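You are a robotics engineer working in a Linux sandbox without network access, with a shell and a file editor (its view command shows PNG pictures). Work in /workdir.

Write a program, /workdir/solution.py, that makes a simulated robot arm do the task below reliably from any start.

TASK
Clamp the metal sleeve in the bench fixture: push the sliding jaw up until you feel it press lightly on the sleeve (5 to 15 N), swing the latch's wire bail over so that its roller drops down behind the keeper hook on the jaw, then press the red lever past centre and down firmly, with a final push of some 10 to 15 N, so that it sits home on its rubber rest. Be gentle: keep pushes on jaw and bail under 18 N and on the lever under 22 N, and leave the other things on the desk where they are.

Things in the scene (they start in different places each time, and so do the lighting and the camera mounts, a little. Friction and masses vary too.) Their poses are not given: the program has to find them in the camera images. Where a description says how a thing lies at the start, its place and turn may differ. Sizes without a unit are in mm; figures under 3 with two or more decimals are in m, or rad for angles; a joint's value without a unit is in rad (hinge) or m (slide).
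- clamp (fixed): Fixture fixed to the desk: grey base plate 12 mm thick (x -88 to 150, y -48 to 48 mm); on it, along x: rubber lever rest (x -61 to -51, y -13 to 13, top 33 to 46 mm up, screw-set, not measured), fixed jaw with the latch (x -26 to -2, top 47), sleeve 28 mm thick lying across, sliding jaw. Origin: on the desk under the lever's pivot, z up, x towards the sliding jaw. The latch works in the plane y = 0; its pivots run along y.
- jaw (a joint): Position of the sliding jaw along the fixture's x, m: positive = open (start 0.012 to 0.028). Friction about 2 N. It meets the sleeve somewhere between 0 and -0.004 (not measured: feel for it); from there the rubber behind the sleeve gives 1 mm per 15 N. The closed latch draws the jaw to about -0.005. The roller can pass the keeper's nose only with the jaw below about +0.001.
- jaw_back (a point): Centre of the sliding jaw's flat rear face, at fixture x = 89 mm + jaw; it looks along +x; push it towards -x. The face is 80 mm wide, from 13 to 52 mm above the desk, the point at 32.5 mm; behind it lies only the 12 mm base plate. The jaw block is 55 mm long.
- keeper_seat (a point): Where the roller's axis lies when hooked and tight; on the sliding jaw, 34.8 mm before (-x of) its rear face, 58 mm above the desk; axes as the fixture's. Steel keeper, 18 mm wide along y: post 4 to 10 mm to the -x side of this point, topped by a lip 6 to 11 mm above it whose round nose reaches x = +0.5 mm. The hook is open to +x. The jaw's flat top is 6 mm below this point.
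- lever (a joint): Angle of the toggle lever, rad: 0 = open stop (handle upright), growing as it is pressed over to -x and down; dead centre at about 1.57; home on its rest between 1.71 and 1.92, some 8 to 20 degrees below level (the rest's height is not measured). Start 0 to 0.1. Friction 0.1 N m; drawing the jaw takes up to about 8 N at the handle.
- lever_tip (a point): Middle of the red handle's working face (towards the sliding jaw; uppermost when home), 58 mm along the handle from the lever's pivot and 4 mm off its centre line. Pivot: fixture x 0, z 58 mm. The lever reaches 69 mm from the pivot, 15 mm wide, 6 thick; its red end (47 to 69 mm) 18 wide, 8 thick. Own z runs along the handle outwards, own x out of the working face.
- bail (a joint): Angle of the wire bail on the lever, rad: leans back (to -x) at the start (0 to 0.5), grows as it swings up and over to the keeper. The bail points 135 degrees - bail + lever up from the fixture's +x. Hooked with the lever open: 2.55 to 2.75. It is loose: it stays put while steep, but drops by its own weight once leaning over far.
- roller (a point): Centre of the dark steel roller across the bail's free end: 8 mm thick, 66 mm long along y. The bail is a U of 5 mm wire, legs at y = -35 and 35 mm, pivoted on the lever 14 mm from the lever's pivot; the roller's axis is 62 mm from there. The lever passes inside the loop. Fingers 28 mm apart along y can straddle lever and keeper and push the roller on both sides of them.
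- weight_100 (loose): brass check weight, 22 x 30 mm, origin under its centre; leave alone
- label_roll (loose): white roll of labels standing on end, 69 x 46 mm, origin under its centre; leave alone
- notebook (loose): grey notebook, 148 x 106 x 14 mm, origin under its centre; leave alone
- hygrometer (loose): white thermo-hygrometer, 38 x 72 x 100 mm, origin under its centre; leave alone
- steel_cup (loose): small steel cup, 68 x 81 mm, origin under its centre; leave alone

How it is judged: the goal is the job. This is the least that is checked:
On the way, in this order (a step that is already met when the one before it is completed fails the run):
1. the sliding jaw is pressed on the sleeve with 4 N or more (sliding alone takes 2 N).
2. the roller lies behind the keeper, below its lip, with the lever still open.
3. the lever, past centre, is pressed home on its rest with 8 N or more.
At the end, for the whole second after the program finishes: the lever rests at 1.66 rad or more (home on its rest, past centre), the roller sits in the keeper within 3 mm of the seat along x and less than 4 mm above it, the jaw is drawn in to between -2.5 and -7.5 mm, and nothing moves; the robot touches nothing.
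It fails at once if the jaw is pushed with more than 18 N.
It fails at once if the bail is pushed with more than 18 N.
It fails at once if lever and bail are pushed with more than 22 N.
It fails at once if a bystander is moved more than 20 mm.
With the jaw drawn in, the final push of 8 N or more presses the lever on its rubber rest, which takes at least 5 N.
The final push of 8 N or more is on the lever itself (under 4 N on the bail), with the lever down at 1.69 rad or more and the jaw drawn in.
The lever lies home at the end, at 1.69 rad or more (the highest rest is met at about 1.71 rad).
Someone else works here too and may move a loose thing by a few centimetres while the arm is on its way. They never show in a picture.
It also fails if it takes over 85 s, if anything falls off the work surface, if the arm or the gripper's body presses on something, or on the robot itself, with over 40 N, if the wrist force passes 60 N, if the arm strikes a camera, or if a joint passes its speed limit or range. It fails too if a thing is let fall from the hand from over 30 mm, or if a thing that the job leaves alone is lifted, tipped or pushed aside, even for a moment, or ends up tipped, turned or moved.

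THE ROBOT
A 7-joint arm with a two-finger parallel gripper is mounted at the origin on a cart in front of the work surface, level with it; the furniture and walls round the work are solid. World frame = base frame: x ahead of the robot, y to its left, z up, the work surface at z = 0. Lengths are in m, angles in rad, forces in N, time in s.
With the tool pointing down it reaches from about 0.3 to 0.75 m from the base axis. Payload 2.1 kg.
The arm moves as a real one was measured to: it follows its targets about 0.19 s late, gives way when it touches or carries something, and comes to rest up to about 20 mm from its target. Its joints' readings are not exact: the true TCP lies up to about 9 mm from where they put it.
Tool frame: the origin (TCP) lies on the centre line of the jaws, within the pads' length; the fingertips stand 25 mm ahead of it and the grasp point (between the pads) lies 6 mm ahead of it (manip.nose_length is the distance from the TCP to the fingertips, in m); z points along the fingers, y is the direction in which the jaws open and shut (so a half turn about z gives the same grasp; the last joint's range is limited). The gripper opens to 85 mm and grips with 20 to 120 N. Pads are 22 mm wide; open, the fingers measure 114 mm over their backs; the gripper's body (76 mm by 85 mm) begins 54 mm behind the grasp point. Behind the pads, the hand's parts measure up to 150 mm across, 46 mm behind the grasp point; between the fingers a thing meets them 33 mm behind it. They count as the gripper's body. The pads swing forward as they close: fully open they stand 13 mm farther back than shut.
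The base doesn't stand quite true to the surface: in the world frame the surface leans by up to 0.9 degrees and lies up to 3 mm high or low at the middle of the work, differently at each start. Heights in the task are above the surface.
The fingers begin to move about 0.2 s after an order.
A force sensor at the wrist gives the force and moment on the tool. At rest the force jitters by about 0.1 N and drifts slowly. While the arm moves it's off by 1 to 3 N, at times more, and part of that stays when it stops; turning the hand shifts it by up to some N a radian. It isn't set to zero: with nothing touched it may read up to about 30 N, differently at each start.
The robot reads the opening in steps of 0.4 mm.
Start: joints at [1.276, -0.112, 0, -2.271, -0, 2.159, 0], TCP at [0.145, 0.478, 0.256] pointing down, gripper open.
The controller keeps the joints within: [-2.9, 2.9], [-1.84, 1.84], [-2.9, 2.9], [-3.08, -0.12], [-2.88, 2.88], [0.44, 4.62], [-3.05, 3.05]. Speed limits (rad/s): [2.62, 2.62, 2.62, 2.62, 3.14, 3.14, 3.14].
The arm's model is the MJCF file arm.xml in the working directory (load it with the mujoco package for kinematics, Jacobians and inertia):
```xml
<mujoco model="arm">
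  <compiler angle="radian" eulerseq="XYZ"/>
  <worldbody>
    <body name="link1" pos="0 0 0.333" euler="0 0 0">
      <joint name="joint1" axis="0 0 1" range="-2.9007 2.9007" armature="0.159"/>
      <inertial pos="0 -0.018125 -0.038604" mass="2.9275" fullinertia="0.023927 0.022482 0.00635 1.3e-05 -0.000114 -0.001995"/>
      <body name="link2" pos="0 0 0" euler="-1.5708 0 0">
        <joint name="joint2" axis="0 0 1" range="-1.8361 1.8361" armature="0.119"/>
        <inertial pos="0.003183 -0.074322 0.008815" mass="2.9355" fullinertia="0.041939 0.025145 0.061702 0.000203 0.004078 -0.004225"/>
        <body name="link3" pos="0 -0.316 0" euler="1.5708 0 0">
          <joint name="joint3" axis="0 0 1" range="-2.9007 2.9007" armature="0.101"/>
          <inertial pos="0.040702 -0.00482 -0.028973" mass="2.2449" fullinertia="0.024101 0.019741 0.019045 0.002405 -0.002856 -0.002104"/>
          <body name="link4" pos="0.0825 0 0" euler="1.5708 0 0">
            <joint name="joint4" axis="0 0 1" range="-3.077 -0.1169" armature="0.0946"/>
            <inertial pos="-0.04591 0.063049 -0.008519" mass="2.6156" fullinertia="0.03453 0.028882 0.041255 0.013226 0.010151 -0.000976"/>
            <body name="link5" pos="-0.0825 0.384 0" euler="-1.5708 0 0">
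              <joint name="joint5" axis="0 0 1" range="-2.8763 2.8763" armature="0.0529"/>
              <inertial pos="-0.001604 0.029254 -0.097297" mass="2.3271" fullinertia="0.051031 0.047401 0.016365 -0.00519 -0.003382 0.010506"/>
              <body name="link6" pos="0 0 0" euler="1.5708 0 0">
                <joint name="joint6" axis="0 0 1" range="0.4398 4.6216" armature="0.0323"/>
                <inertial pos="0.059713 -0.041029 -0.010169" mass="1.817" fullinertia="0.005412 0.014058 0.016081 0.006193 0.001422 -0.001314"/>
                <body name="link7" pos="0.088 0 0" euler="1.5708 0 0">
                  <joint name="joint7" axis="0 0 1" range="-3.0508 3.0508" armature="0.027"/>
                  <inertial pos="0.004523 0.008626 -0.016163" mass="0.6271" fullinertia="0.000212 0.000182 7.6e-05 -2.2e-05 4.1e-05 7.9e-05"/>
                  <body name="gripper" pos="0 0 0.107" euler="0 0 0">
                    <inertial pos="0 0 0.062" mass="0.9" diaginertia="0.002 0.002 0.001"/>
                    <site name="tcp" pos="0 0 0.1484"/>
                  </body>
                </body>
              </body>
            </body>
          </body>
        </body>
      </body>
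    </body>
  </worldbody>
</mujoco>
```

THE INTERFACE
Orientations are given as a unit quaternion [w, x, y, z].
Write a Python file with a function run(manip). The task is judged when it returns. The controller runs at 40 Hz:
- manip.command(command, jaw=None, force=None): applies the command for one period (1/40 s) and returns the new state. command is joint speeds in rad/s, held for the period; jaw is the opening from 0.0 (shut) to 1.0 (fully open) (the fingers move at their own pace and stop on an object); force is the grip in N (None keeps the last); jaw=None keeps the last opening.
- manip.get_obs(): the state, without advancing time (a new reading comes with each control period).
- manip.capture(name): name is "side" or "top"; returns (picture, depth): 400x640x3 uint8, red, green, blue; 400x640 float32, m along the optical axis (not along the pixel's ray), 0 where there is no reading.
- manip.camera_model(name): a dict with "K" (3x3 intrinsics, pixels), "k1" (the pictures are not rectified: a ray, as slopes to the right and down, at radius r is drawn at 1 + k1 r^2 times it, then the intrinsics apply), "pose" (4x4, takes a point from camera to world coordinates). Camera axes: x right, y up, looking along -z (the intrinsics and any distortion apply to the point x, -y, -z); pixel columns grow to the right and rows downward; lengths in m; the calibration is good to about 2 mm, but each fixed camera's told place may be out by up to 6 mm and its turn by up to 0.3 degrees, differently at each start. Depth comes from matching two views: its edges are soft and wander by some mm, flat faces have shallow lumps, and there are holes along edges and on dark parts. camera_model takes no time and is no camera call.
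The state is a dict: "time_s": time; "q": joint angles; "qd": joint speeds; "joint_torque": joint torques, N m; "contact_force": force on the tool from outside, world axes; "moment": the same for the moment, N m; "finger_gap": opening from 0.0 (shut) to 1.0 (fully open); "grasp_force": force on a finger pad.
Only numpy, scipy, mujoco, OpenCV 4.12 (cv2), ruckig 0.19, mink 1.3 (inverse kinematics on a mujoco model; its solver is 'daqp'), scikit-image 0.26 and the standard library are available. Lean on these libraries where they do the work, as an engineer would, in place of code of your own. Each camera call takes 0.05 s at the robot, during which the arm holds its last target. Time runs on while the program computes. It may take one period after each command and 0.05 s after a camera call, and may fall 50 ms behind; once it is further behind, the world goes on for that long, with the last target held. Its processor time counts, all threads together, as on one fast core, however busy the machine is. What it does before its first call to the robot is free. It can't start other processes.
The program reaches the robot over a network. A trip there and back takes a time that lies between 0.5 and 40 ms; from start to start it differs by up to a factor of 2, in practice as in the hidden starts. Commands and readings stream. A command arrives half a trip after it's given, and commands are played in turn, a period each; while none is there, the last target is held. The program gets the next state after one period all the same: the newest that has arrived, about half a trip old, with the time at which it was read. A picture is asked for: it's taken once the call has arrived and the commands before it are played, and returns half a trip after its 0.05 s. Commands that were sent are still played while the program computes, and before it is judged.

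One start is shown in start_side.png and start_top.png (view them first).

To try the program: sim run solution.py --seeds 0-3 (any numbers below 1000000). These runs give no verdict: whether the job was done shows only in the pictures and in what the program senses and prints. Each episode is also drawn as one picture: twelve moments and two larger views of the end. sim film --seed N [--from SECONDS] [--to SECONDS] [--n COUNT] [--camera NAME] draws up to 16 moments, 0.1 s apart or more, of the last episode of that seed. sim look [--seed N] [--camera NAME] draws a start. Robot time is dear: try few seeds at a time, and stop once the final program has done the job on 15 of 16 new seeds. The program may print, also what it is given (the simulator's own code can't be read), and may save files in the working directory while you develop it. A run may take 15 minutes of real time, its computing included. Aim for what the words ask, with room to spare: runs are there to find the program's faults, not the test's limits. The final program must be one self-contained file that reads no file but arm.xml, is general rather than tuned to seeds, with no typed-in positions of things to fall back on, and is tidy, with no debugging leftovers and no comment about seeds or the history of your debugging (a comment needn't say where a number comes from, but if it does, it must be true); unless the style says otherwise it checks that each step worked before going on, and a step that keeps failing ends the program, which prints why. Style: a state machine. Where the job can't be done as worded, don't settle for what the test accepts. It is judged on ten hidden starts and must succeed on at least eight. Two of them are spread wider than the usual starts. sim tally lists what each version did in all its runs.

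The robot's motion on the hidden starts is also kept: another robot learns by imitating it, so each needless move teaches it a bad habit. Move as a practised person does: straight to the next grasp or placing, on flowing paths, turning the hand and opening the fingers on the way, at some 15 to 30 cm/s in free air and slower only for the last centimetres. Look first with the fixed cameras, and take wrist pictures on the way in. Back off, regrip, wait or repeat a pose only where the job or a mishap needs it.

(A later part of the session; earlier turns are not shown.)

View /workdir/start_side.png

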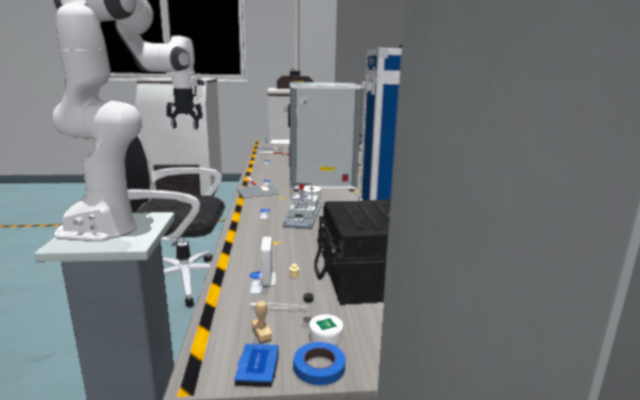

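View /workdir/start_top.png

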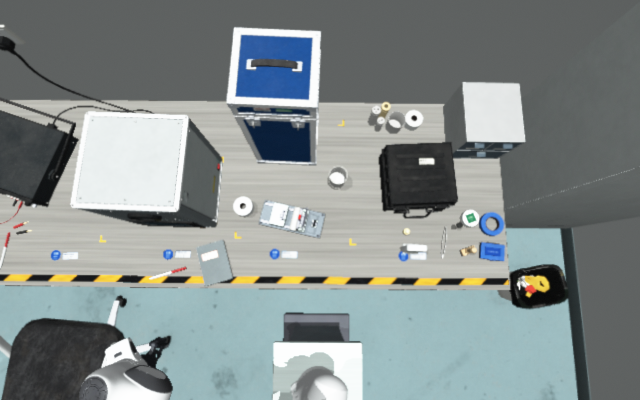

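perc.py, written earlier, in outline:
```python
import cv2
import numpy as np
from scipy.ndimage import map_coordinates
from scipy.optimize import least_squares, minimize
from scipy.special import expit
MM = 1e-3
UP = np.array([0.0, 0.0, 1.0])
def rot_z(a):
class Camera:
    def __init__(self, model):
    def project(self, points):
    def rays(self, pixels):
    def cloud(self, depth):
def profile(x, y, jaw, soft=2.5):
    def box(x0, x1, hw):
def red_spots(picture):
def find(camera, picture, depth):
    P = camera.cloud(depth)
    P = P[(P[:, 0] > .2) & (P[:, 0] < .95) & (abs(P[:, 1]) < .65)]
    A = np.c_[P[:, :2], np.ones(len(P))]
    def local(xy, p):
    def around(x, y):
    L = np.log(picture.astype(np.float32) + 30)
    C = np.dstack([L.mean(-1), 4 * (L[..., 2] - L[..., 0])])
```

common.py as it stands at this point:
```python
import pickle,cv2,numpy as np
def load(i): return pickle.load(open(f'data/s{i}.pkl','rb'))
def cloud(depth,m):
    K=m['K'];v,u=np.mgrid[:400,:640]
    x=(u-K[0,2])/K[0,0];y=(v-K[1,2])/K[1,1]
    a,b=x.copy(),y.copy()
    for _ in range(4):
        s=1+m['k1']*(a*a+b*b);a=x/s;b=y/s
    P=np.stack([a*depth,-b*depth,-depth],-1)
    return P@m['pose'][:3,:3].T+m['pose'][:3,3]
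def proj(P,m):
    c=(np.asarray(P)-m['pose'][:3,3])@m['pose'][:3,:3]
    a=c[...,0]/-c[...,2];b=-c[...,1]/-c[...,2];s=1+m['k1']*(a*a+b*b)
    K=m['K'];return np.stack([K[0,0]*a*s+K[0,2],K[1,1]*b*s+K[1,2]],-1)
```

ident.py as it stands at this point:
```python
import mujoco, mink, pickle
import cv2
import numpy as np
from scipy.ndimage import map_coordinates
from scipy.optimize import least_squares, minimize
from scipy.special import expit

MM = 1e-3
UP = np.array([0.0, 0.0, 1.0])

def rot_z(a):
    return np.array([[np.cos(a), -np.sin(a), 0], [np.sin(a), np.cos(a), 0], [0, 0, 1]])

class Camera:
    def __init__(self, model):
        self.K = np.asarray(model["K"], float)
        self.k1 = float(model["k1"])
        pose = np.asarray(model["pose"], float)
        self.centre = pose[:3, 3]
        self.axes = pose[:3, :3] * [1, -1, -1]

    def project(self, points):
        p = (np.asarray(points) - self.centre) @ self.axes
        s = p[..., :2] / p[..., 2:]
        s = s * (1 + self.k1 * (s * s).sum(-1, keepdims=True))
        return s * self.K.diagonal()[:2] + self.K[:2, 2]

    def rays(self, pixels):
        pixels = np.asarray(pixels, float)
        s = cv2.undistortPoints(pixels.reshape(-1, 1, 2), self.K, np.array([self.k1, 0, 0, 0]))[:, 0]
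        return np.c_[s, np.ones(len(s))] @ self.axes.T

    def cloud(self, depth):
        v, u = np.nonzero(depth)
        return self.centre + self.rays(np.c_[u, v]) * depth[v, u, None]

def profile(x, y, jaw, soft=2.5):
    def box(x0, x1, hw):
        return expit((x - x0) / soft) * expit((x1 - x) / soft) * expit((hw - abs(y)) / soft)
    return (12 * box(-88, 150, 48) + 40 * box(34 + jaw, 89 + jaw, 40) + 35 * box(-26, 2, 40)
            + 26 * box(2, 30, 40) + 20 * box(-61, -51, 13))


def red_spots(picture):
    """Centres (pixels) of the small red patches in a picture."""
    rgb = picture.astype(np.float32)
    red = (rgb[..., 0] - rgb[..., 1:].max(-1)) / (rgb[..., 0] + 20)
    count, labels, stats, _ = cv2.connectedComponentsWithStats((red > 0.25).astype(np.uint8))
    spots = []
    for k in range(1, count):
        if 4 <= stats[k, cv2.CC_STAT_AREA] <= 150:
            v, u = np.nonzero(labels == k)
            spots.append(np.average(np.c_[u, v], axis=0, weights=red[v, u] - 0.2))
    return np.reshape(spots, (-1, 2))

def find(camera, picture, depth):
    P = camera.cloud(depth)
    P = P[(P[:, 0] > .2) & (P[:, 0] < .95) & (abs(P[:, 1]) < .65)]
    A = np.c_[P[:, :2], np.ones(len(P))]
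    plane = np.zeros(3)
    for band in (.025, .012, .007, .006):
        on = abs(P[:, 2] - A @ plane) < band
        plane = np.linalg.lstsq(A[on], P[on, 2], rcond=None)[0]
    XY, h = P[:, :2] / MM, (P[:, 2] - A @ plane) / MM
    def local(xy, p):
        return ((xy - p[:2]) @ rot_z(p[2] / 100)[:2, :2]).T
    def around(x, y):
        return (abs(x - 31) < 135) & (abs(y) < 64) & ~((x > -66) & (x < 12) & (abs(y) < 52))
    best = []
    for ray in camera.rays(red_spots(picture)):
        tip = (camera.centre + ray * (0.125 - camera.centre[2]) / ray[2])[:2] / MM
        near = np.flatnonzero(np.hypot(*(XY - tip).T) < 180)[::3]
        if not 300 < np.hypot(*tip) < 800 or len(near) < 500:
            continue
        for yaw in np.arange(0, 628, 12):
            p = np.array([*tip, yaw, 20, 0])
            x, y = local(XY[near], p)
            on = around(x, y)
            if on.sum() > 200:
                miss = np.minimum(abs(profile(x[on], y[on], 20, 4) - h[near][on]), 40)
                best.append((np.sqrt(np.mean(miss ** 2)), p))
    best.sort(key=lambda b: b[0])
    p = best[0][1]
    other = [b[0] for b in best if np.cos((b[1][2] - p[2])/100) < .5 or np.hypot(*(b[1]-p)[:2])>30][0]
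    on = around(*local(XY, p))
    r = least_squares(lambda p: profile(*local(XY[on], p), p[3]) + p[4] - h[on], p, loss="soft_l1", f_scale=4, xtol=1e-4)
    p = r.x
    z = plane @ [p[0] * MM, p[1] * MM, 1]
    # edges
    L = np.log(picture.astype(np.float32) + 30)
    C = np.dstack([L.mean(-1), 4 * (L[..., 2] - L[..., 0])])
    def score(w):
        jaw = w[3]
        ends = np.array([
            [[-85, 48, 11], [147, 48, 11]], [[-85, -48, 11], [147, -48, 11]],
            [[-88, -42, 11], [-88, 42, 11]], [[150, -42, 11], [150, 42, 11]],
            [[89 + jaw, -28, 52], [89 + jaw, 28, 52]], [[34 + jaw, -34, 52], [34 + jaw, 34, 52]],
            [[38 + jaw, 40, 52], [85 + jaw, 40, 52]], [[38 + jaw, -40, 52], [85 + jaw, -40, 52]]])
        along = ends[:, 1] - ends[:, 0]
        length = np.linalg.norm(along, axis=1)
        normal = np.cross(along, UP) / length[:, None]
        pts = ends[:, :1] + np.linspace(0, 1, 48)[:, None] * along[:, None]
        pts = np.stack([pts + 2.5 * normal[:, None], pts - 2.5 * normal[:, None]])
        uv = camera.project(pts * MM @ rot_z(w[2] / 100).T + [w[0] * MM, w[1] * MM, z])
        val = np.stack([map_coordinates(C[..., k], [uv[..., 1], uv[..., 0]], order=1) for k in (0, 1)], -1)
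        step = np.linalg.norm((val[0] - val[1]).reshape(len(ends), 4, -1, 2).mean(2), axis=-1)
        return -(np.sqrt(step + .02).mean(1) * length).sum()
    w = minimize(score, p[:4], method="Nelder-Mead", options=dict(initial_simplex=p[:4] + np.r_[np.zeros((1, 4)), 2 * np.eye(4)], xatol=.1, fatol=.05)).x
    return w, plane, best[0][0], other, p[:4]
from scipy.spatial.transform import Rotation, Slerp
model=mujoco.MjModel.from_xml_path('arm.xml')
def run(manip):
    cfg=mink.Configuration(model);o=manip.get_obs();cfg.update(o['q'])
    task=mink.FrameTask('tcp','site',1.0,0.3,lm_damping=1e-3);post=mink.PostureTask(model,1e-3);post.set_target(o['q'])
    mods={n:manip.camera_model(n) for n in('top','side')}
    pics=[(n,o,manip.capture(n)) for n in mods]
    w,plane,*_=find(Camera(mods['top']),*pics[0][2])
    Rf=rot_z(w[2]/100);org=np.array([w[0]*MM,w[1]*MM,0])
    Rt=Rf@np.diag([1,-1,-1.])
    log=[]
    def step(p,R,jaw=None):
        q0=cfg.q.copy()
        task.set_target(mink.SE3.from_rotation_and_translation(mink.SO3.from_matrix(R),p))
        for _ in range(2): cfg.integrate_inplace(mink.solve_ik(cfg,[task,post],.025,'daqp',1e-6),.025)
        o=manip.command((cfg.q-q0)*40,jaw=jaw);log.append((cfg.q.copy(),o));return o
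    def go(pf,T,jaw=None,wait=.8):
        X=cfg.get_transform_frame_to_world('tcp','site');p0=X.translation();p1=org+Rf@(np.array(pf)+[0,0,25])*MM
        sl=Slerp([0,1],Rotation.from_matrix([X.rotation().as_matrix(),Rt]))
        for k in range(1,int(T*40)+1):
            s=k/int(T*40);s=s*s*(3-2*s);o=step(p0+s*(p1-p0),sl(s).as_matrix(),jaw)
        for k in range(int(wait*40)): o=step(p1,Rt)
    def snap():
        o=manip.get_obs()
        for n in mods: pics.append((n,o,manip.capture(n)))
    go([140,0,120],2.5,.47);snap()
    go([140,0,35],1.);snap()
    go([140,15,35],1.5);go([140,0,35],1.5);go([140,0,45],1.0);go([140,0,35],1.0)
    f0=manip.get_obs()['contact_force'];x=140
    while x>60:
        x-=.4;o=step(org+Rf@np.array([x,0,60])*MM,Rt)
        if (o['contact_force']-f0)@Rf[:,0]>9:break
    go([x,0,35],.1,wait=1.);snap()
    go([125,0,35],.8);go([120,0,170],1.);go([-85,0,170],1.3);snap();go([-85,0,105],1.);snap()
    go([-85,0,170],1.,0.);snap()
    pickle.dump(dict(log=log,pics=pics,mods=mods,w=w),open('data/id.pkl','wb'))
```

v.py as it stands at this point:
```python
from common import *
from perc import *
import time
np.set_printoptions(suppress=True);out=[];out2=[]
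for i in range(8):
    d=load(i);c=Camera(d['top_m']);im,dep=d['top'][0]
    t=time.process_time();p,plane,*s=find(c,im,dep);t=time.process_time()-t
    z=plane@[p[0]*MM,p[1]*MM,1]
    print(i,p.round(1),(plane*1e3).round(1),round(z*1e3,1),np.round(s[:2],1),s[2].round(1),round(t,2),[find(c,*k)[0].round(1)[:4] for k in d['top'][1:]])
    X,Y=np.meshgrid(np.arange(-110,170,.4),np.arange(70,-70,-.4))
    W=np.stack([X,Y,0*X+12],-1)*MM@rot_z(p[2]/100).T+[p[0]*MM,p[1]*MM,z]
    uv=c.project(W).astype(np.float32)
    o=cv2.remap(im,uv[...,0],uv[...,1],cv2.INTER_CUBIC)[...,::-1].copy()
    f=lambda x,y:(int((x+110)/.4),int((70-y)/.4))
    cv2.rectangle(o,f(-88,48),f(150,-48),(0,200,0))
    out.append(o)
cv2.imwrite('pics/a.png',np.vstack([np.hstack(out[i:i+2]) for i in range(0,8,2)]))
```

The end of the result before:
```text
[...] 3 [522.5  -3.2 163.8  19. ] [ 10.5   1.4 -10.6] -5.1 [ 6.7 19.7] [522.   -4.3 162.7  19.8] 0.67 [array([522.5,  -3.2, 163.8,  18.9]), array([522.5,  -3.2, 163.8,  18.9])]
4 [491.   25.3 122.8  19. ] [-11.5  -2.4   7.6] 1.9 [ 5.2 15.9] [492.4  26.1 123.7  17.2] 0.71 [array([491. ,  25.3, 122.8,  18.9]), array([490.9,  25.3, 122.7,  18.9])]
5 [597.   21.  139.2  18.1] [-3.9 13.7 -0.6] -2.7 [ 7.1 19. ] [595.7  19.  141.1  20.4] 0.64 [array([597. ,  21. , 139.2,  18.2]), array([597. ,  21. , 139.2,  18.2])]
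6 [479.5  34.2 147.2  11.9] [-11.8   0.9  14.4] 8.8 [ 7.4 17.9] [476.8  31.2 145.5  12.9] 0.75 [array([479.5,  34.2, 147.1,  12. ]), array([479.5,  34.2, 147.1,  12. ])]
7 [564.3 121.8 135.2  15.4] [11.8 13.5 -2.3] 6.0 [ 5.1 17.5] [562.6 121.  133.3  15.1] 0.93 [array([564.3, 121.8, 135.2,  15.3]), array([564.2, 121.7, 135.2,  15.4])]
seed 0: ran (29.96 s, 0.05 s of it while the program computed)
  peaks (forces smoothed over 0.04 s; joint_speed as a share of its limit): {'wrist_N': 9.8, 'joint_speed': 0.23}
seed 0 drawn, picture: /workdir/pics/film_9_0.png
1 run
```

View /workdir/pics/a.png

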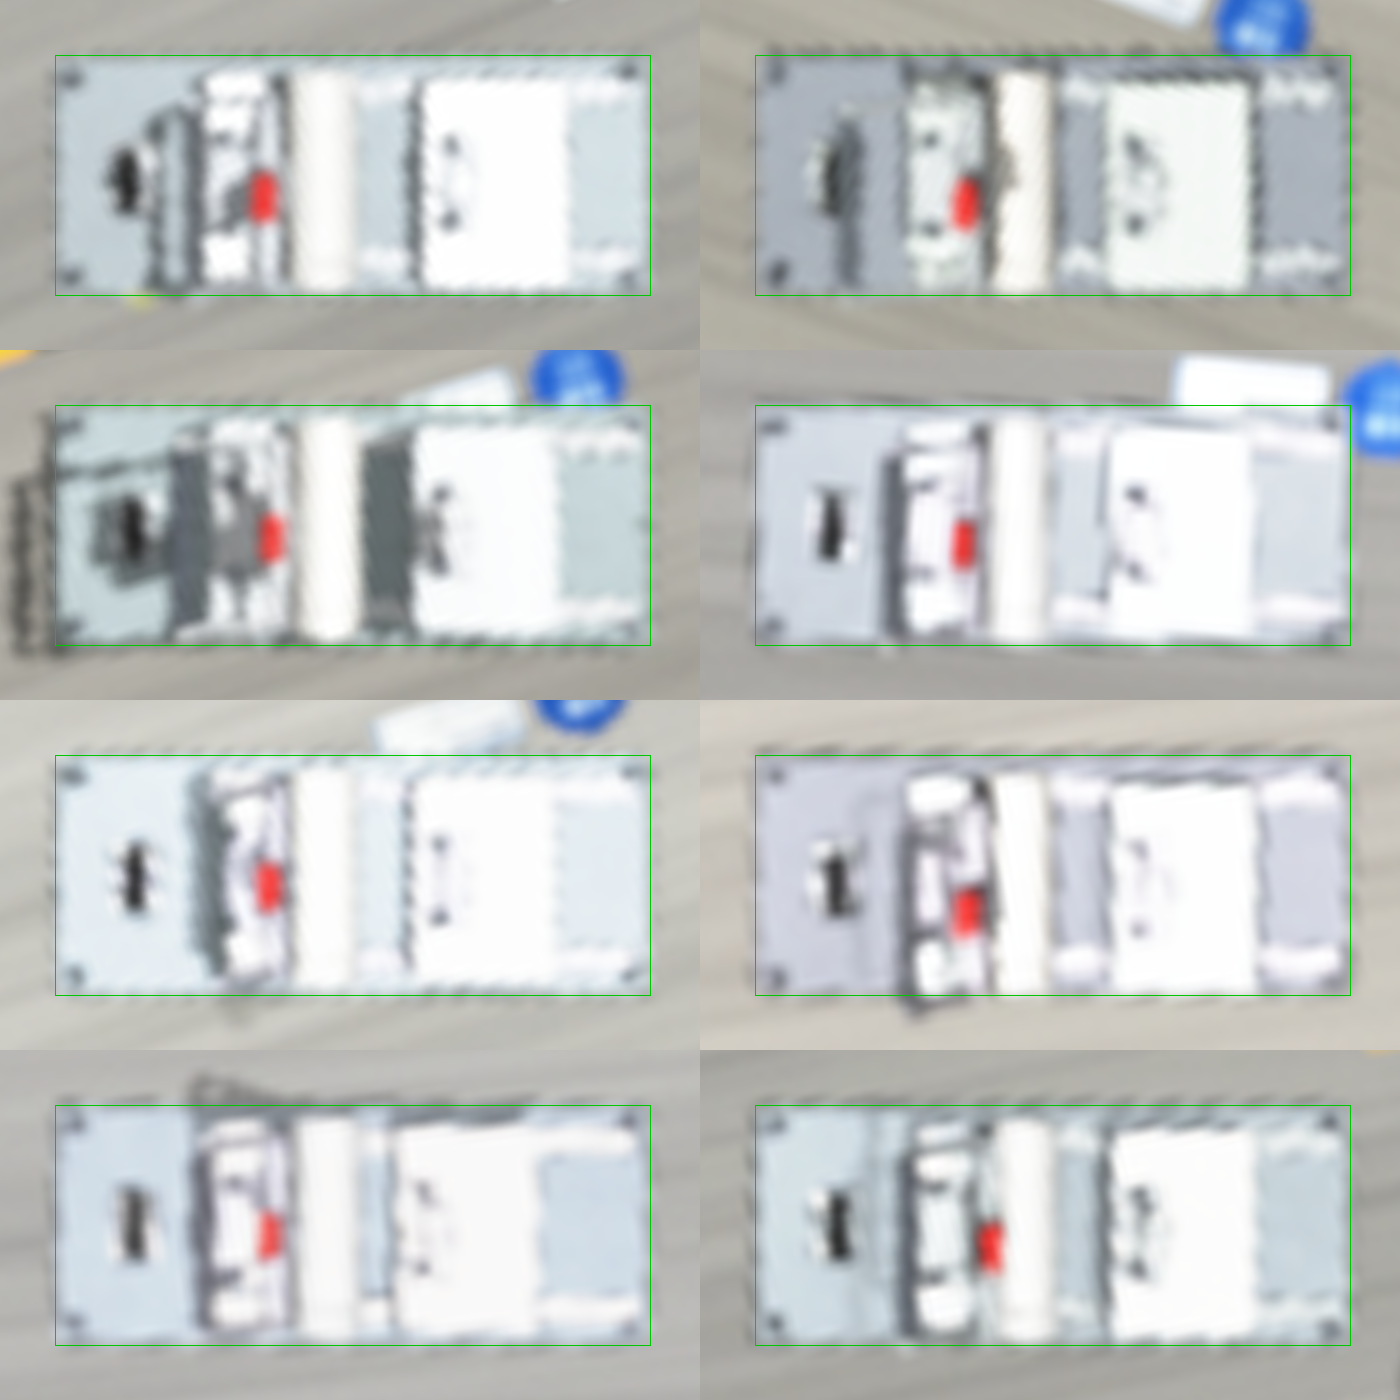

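```bash
cd /workdir; python -c "import matplotlib" ; cat > plot.py <<'E'
import cv2,numpy as np
COL=[(0,0,220),(0,150,0),(220,0,0),(0,150,200),(200,0,200),(150,150,0),(0,0,0)]
def plot(t,panels,fn,W=1700,H=260):
    out=[]
    for name,Y in panels:
        Y=np.asarray(Y,float).reshape(len(t),-1);im=np.full((H,W,3),255,np.uint8)
        lo,hi=np.nanmin(Y),np.nanmax(Y);hi+=1e-9
        fx=lambda a:(50+(a-t[0])/(t[-1]-t[0])*(W-60));fy=lambda a:(H-10-(a-lo)/(hi-lo)*(H-20))
        st=10**np.floor(np.log10((hi-lo)/2));st*=2 if (hi-lo)/st>10 else 1
        for g in np.arange(np.ceil(lo/st)*st,hi,st):
            cv2.line(im,(50,int(fy(g))),(W,int(fy(g))),(220,220,220));cv2.putText(im,'%.4g'%round(g,6),(0,int(fy(g))+4),0,.4,(0,0,0))
        for g in np.arange(np.ceil(t[0]),t[-1]):
            cv2.line(im,(int(fx(g)),0),(int(fx(g)),H),(220,220,220));cv2.putText(im,'%d'%g,(int(fx(g)),H-2),0,.4,(0,0,0))
        for k in range(Y.shape[1]): cv2.polylines(im,[np.c_[fx(t),fy(Y[:,k])].astype(np.int32)],False,COL[k%7],1,cv2.LINE_AA)
        cv2.putText(im,name,(60,14),0,.5,(0,0,0));im[-1]=0;out.append(im)
    cv2.imwrite(fn,np.vstack(out))
E
cat > an.py <<'E'
import pickle,mujoco
from perc import *
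from plot import plot
from scipy.spatial.transform import Rotation
m=mujoco.MjModel.from_xml_path('arm.xml');D=mujoco.MjData(m)
def fk(q):
    D.qpos[:]=q;mujoco.mj_kinematics(m,D);return D.site_xpos[0].copy(),D.site_xmat[0].reshape(3,3).copy()
d=pickle.load(open('data/id.pkl','rb'));w=d['w'];Rf=rot_z(w[2]/100);org=np.array([w[0]*MM,w[1]*MM,0])
L=d['log'];t=np.array([o['time_s'] for _,o in L]);qc=np.array([a for a,_ in L]);q=np.array([o['q'] for _,o in L])
pc=np.array([(fk(a)[0]-org)@Rf for a in qc])/MM;p=np.array([(fk(a)[0]-org)@Rf for a in q])/MM
re=np.array([Rotation.from_matrix(Rf.T@fk(a)[1]@fk(b)[1].T@Rf).as_rotvec() for a,b in zip(q,qc)])
F=np.array([o['contact_force'] for _,o in L])@Rf
if __name__=='__main__':
  print(t[:5])
  plot(t,[('p',np.clip(np.c_[p,pc],-100,200)),('err',np.clip(p-pc,-30,30)),('qerr',np.clip(q-qc,-.05,.05)),('rot deg',np.degrees(re)),('F',F-F[0])],'pics/a.png',H=320)
  ims=[]
  for n,o,(im,dep) in d['pics']:
    if n=='side':
        c=Camera(d['mods'][n]);a=cv2.resize(im[70:270,190:350,::-1],None,fx=3.5,fy=3.5,interpolation=cv2.INTER_CUBIC)
        P,R=fk(o['q']);print(o['finger_gap'])
        for pt in [P+R[:,2]*.025,P,P-R[:,2]*.1,org+[0,0,.116]]:
            uv=(c.project(pt)-[190,70]+.5)*3.5-.5;cv2.circle(a,tuple(uv.round().astype(int)),2,(0,255,0),-1)
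        ims.append(a)
  cv2.imwrite('pics/b.png',np.vstack([np.hstack(ims[1:4]),np.hstack(ims[4:7])]))
E
python an.py
```

View /workdir/pics/a.png

View /workdir/pics/b.png

View /workdir/pics/film_9_0.png

```text
[0.1833 0.2083 0.2333 0.2583 0.2833]
0.9981147540983607
0.4709718969555035
0.4709718969555035
0.4709718969555035
0.4709718969555035
0.4709718969555035
0.0
Traceback (most recent call last):
  File "<string>", line 1, in <module>
    import matplotlib
ModuleNotFoundError: No module named 'matplotlib'
```

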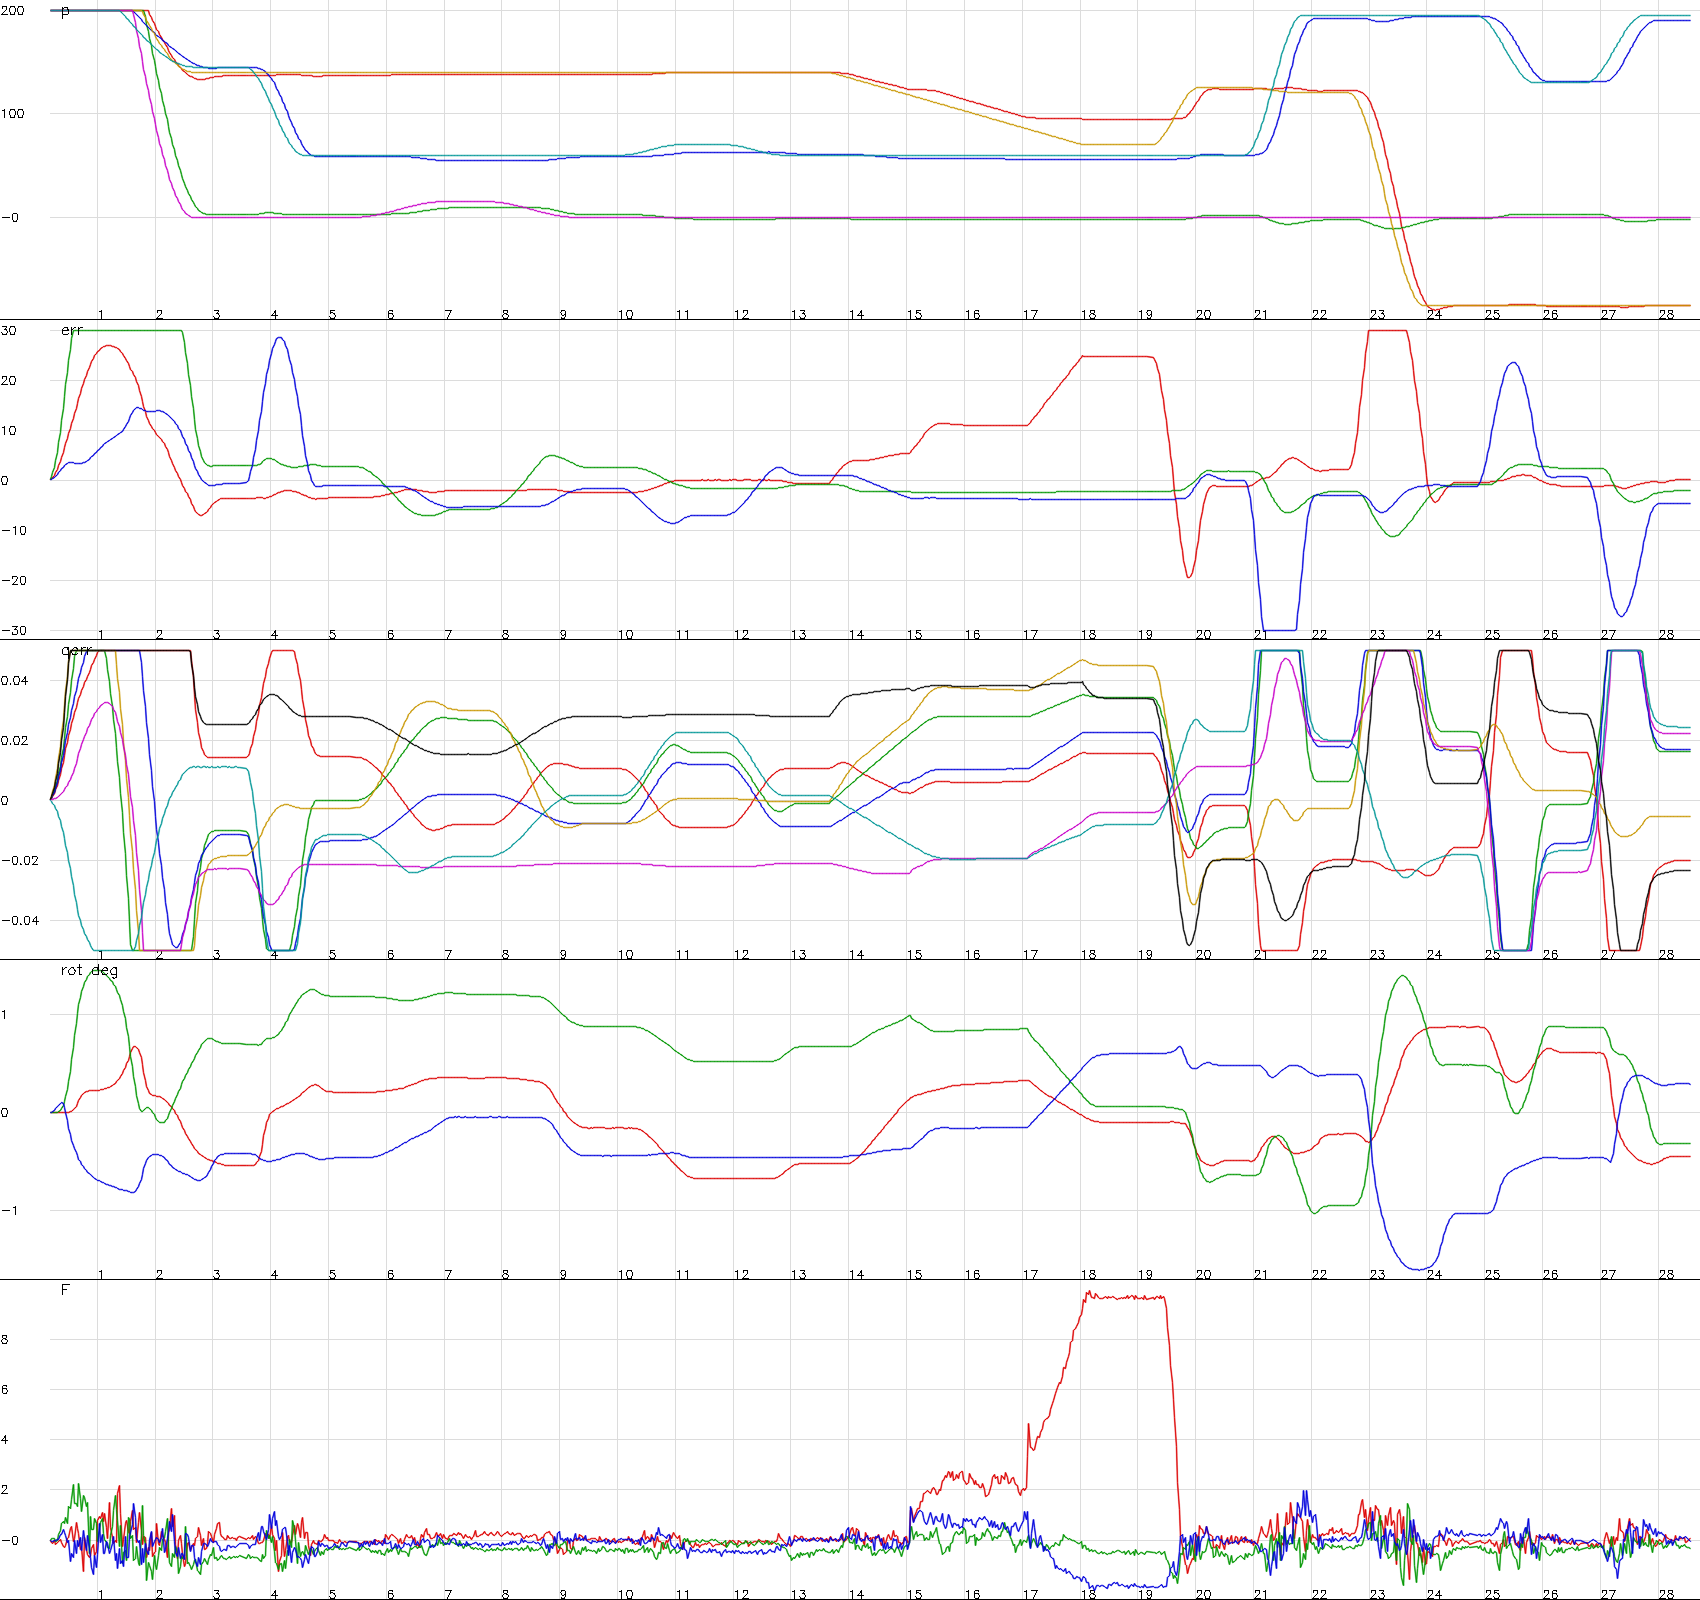

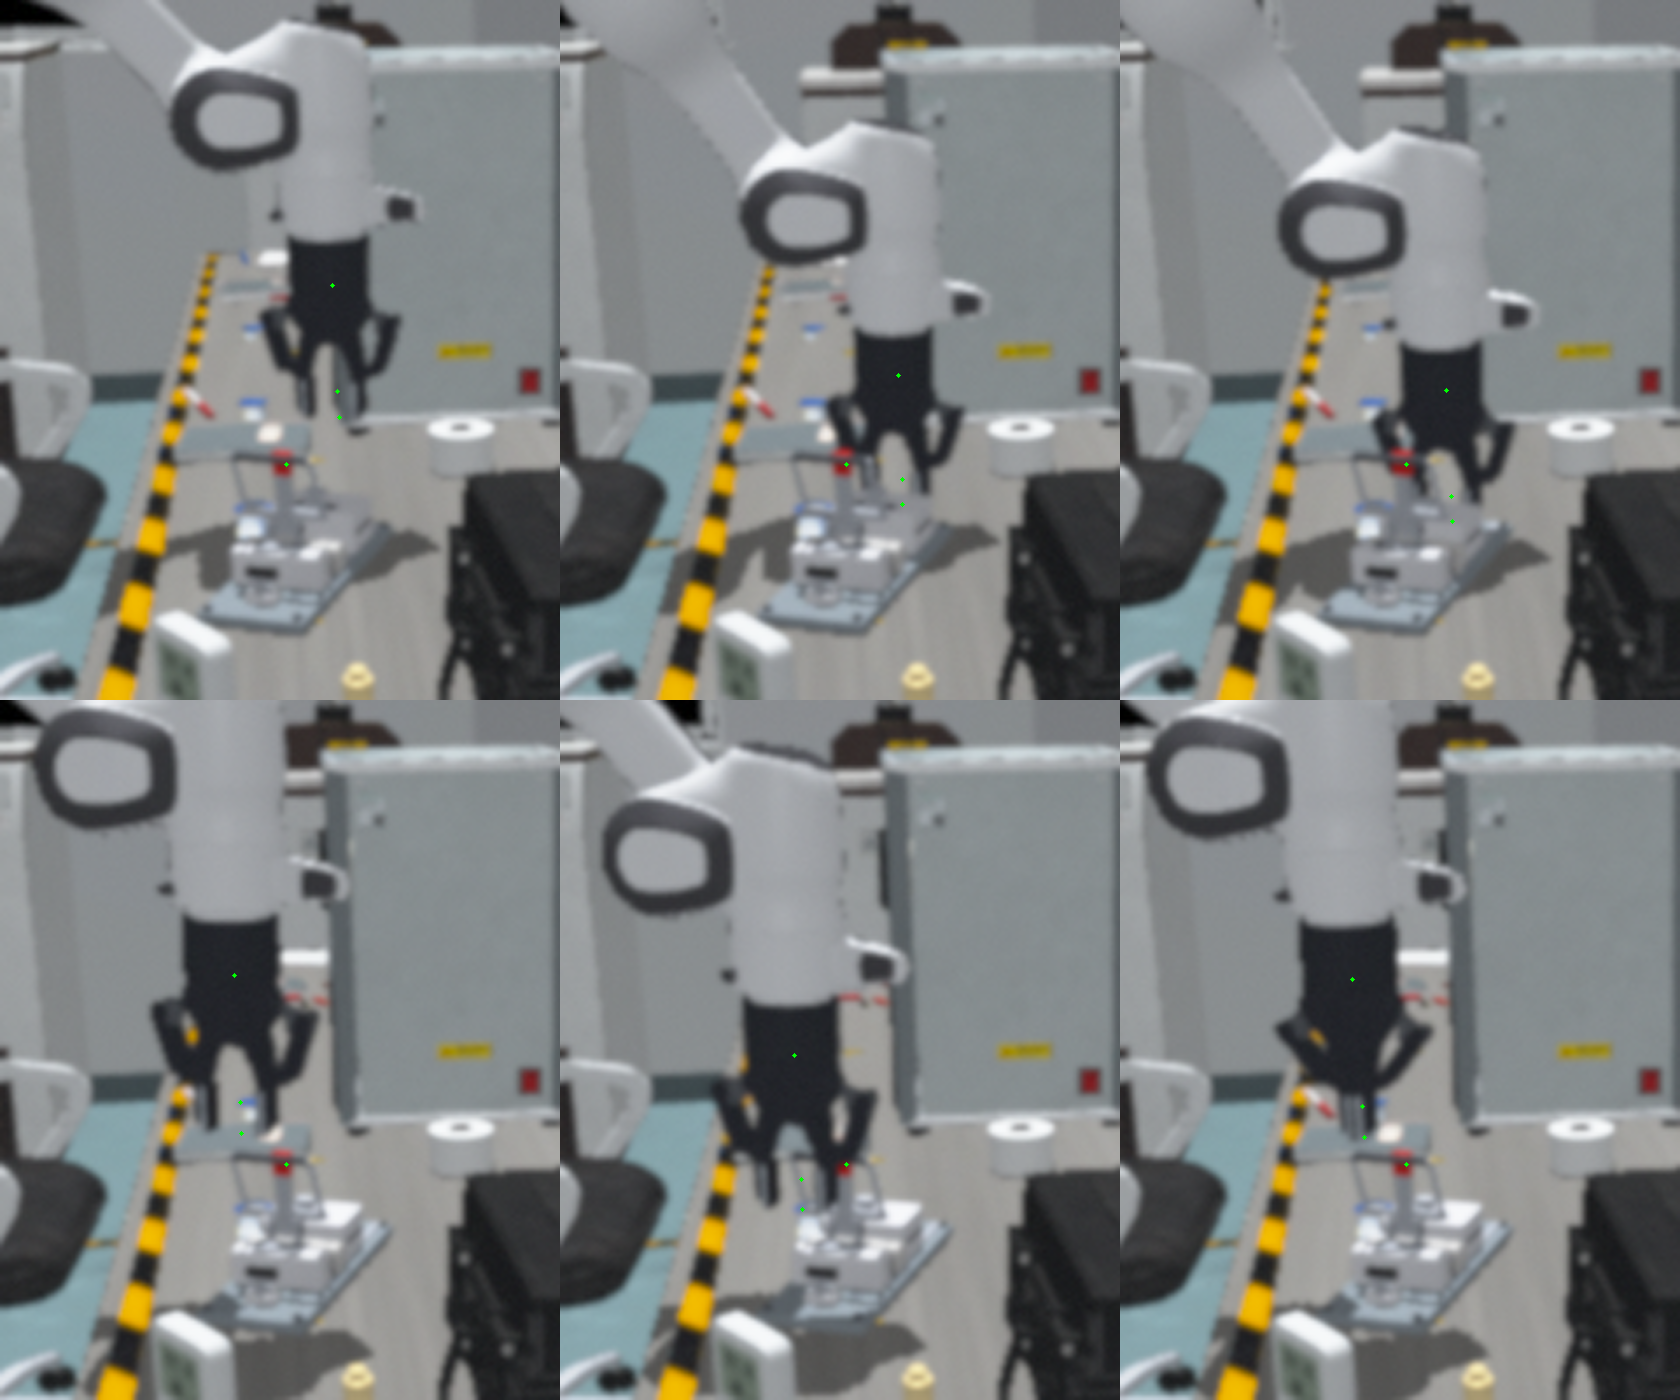

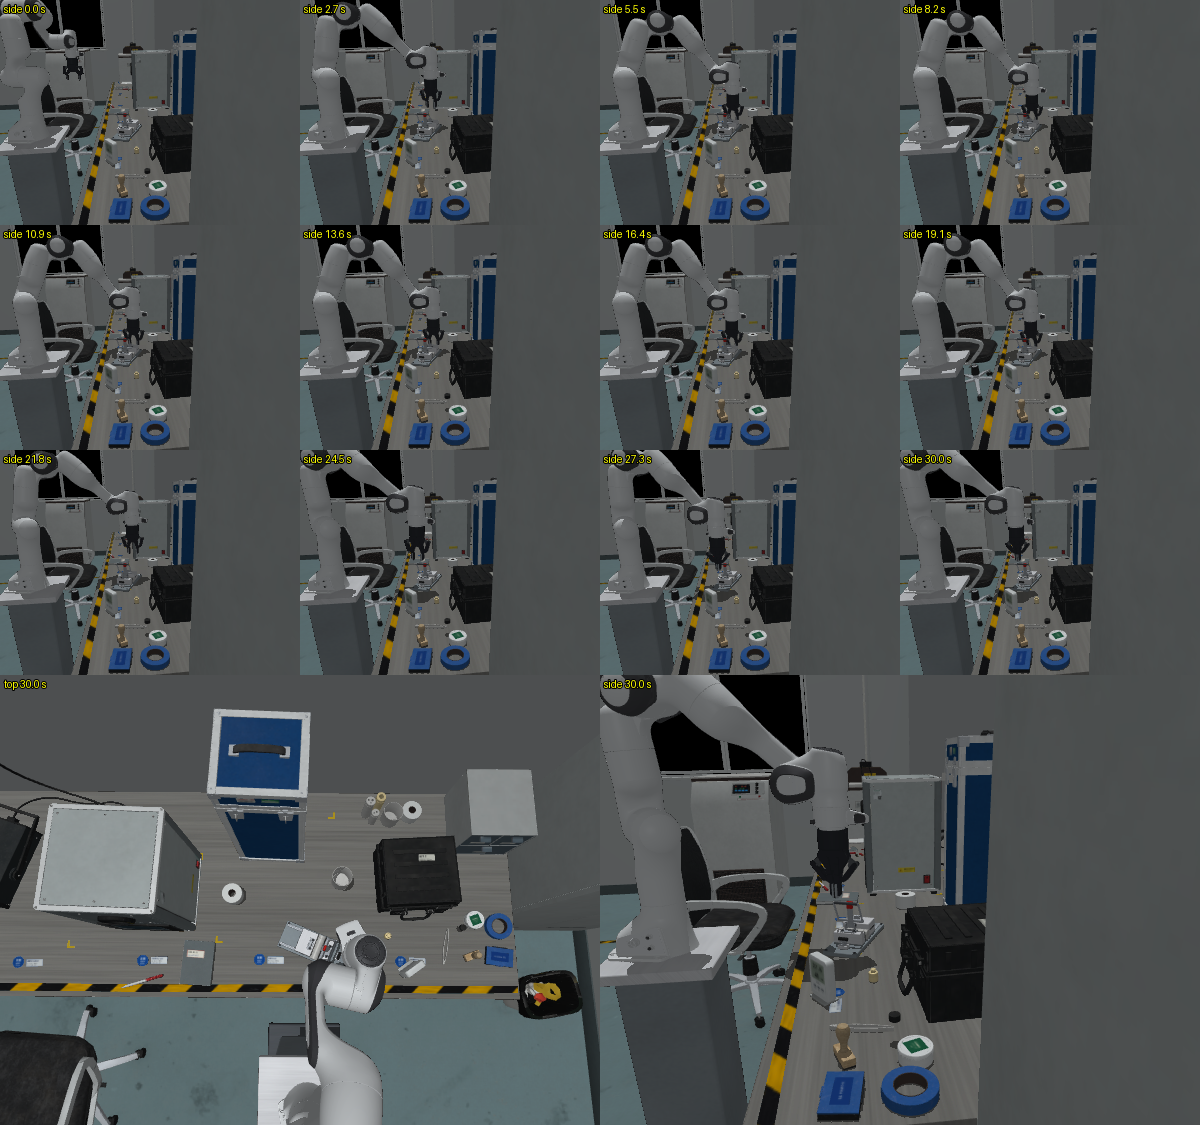

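```bash
cd /workdir; cat > an2.py <<'E'
from an import *
ims=[];ims2=[]
for n,o,(im,dep) in d['pics'][2:]:
    c=Camera(d['mods'][n]);P,R=fk(o['q'])
    if n=='top':
        u,v=c.project(P+[0,0,.19]).astype(int)
        a=cv2.resize(im[v-50:v+50,u-50:u+50,::-1],None,fx=2.8,fy=2.8,interpolation=cv2.INTER_CUBIC)
        for k,col in((0,(0,0,255)),(1,(0,255,0))):
            e=(c.project(P-R[:,2]*.175+R[:,k]*.09)-[u-50,v-50])*2.8;cv2.circle(a,tuple(e.astype(int)),3,col,-1)
        ims.append(a)
    else:
        ax=-R[:,2];view=P+ax*.12-c.centre;side=np.cross(view,ax);side/=np.linalg.norm(side)
        A,B=np.meshgrid(np.arange(-140,140),np.arange(230,-50,-1))
        uv=c.project(P+(A[...,None]*side+B[...,None]*ax)*MM).astype(np.float32)
        a=cv2.remap(im,uv[...,0],uv[...,1],cv2.INTER_CUBIC)[...,::-1].copy()
        g=a.mean(-1);print(g[120,90:190:4].astype(int),g[70:110:3,140].astype(int))
        for b in(0,-25,100,148): cv2.line(a,(130,230-b),(150,230-b),(0,255,0))
        cv2.line(a,(140,0),(140,280),(0,255,0));ims2.append(a)
cv2.imwrite('pics/a.png',np.vstack([np.hstack(ims),np.hstack(ims2)]))
from common import load
for i in range(8):
    D0=load(i);c=Camera(D0['top_m']);w,pl,*_=find(c,*D0['top'][0]);s=Camera(D0['side_m']);im,dep=D0['side'][0]
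    r=[]
    for im,dep in D0['side']:
        Q=s.cloud(dep);Q=Q[(np.hypot(*(Q[:,:2]-w[:2]*MM).T)<.25)&(abs(Q[:,2])<.03)]
        A=np.c_[Q[:,:2]-w[:2]*MM,np.ones(len(Q))];p=np.array([0,0,np.median(Q[:,2])])
        for band in(.012,.006,.004,.003):
            on=abs(Q[:,2]-A@p)<band;p=np.linalg.lstsq(A[on],Q[on,2],rcond=None)[0]
        r.append(round(p[2]*1e3,1))
    pred=s.project([w[0]*MM,w[1]*MM,.116+p[2]]);sp=red_spots(im);sp=sp[np.linalg.norm(sp-pred,axis=1)<20]
    print(i,r,on.sum(),len(Q),(sp-pred).round(1))
E
python an2.py
```

View /workdir/pics/a.png

```text
[162 157 128  75  40  35  35  37  36  36  36  38  39  37  37  35  37  35
  35  36  54  96 129 136 136] [165 164 165 163 161 158 142 103  58  40  38  37  38  38]
[157 153 124  68  36  37  36  37  37  37  37  38  38  35  36  35  35  35
  35  39  68 112 134 139 138] [163 164 164 164 163 159 148 119  79  47  37  37  38  38]
[158 154 126  73  38  36  36  36  37  37  37  35  38  38  36  36  36  35
  36  36  59 105 132 138 138] [163 163 163 163 165 164 157 134  90  51  37  36  36  37]
[140 141 132  90  37  37  38  38  37  37  37  37  38  39  37  36  36  37
  36  34  41 106 205 236 238] [166 166 166 163 160 157 130  77  44  39  37  37  37  38]
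[140 144 144  92  45  35  36  36  38  37  37  37  38  36  36  38  36  35
  35  35  40  82 137 159 160] [166 166 165 166 164 164 150 107  60  38  38  36  37  38]
[141 140 139 108  51  36  36  37  39  37  36  38  38  37  37  37  36  36
  36  35  43 107 190 211 212] [165 165 165 165 165 159 134  84  47  37  38  37  36  39]
0 [np.float64(2.6), np.float64(3.1), np.float64(2.8)] 2421 4297 [[-1.  -1.9]
 [-1.1  2.1]]
1 [np.float64(-1.9), np.float64(-2.7), np.float64(-2.4)] 1958 3957 [[3.6 0.8]]
2 [np.float64(-0.1), np.float64(-0.1), np.float64(0.5)] 2288 4034 [[-15.4  -8.8]
 [ -2.   -0.9]]
3 [np.float64(-8.7), np.float64(-9.0), np.float64(-10.3)] 2513 4699 [[ 0.9 -2.6]
 [ 0.8  1.4]]
4 [np.float64(3.5), np.float64(4.7), np.float64(3.5)] 2507 4321 [[0.7 1.5]]
5 [np.float64(6.1), np.float64(6.3), np.float64(6.8)] 2047 3547 [[-1.   2.8]]
6 [np.float64(3.2), np.float64(3.2), np.float64(3.4)] 2560 4148 [[-12.8  -9.6]
 [  1.4   0.8]]
7 [np.float64(0.5), np.float64(-1.1), np.float64(0.9)] 2022 3538 [[-2.1 -2.3]
 [-2.1  2. ]]
```

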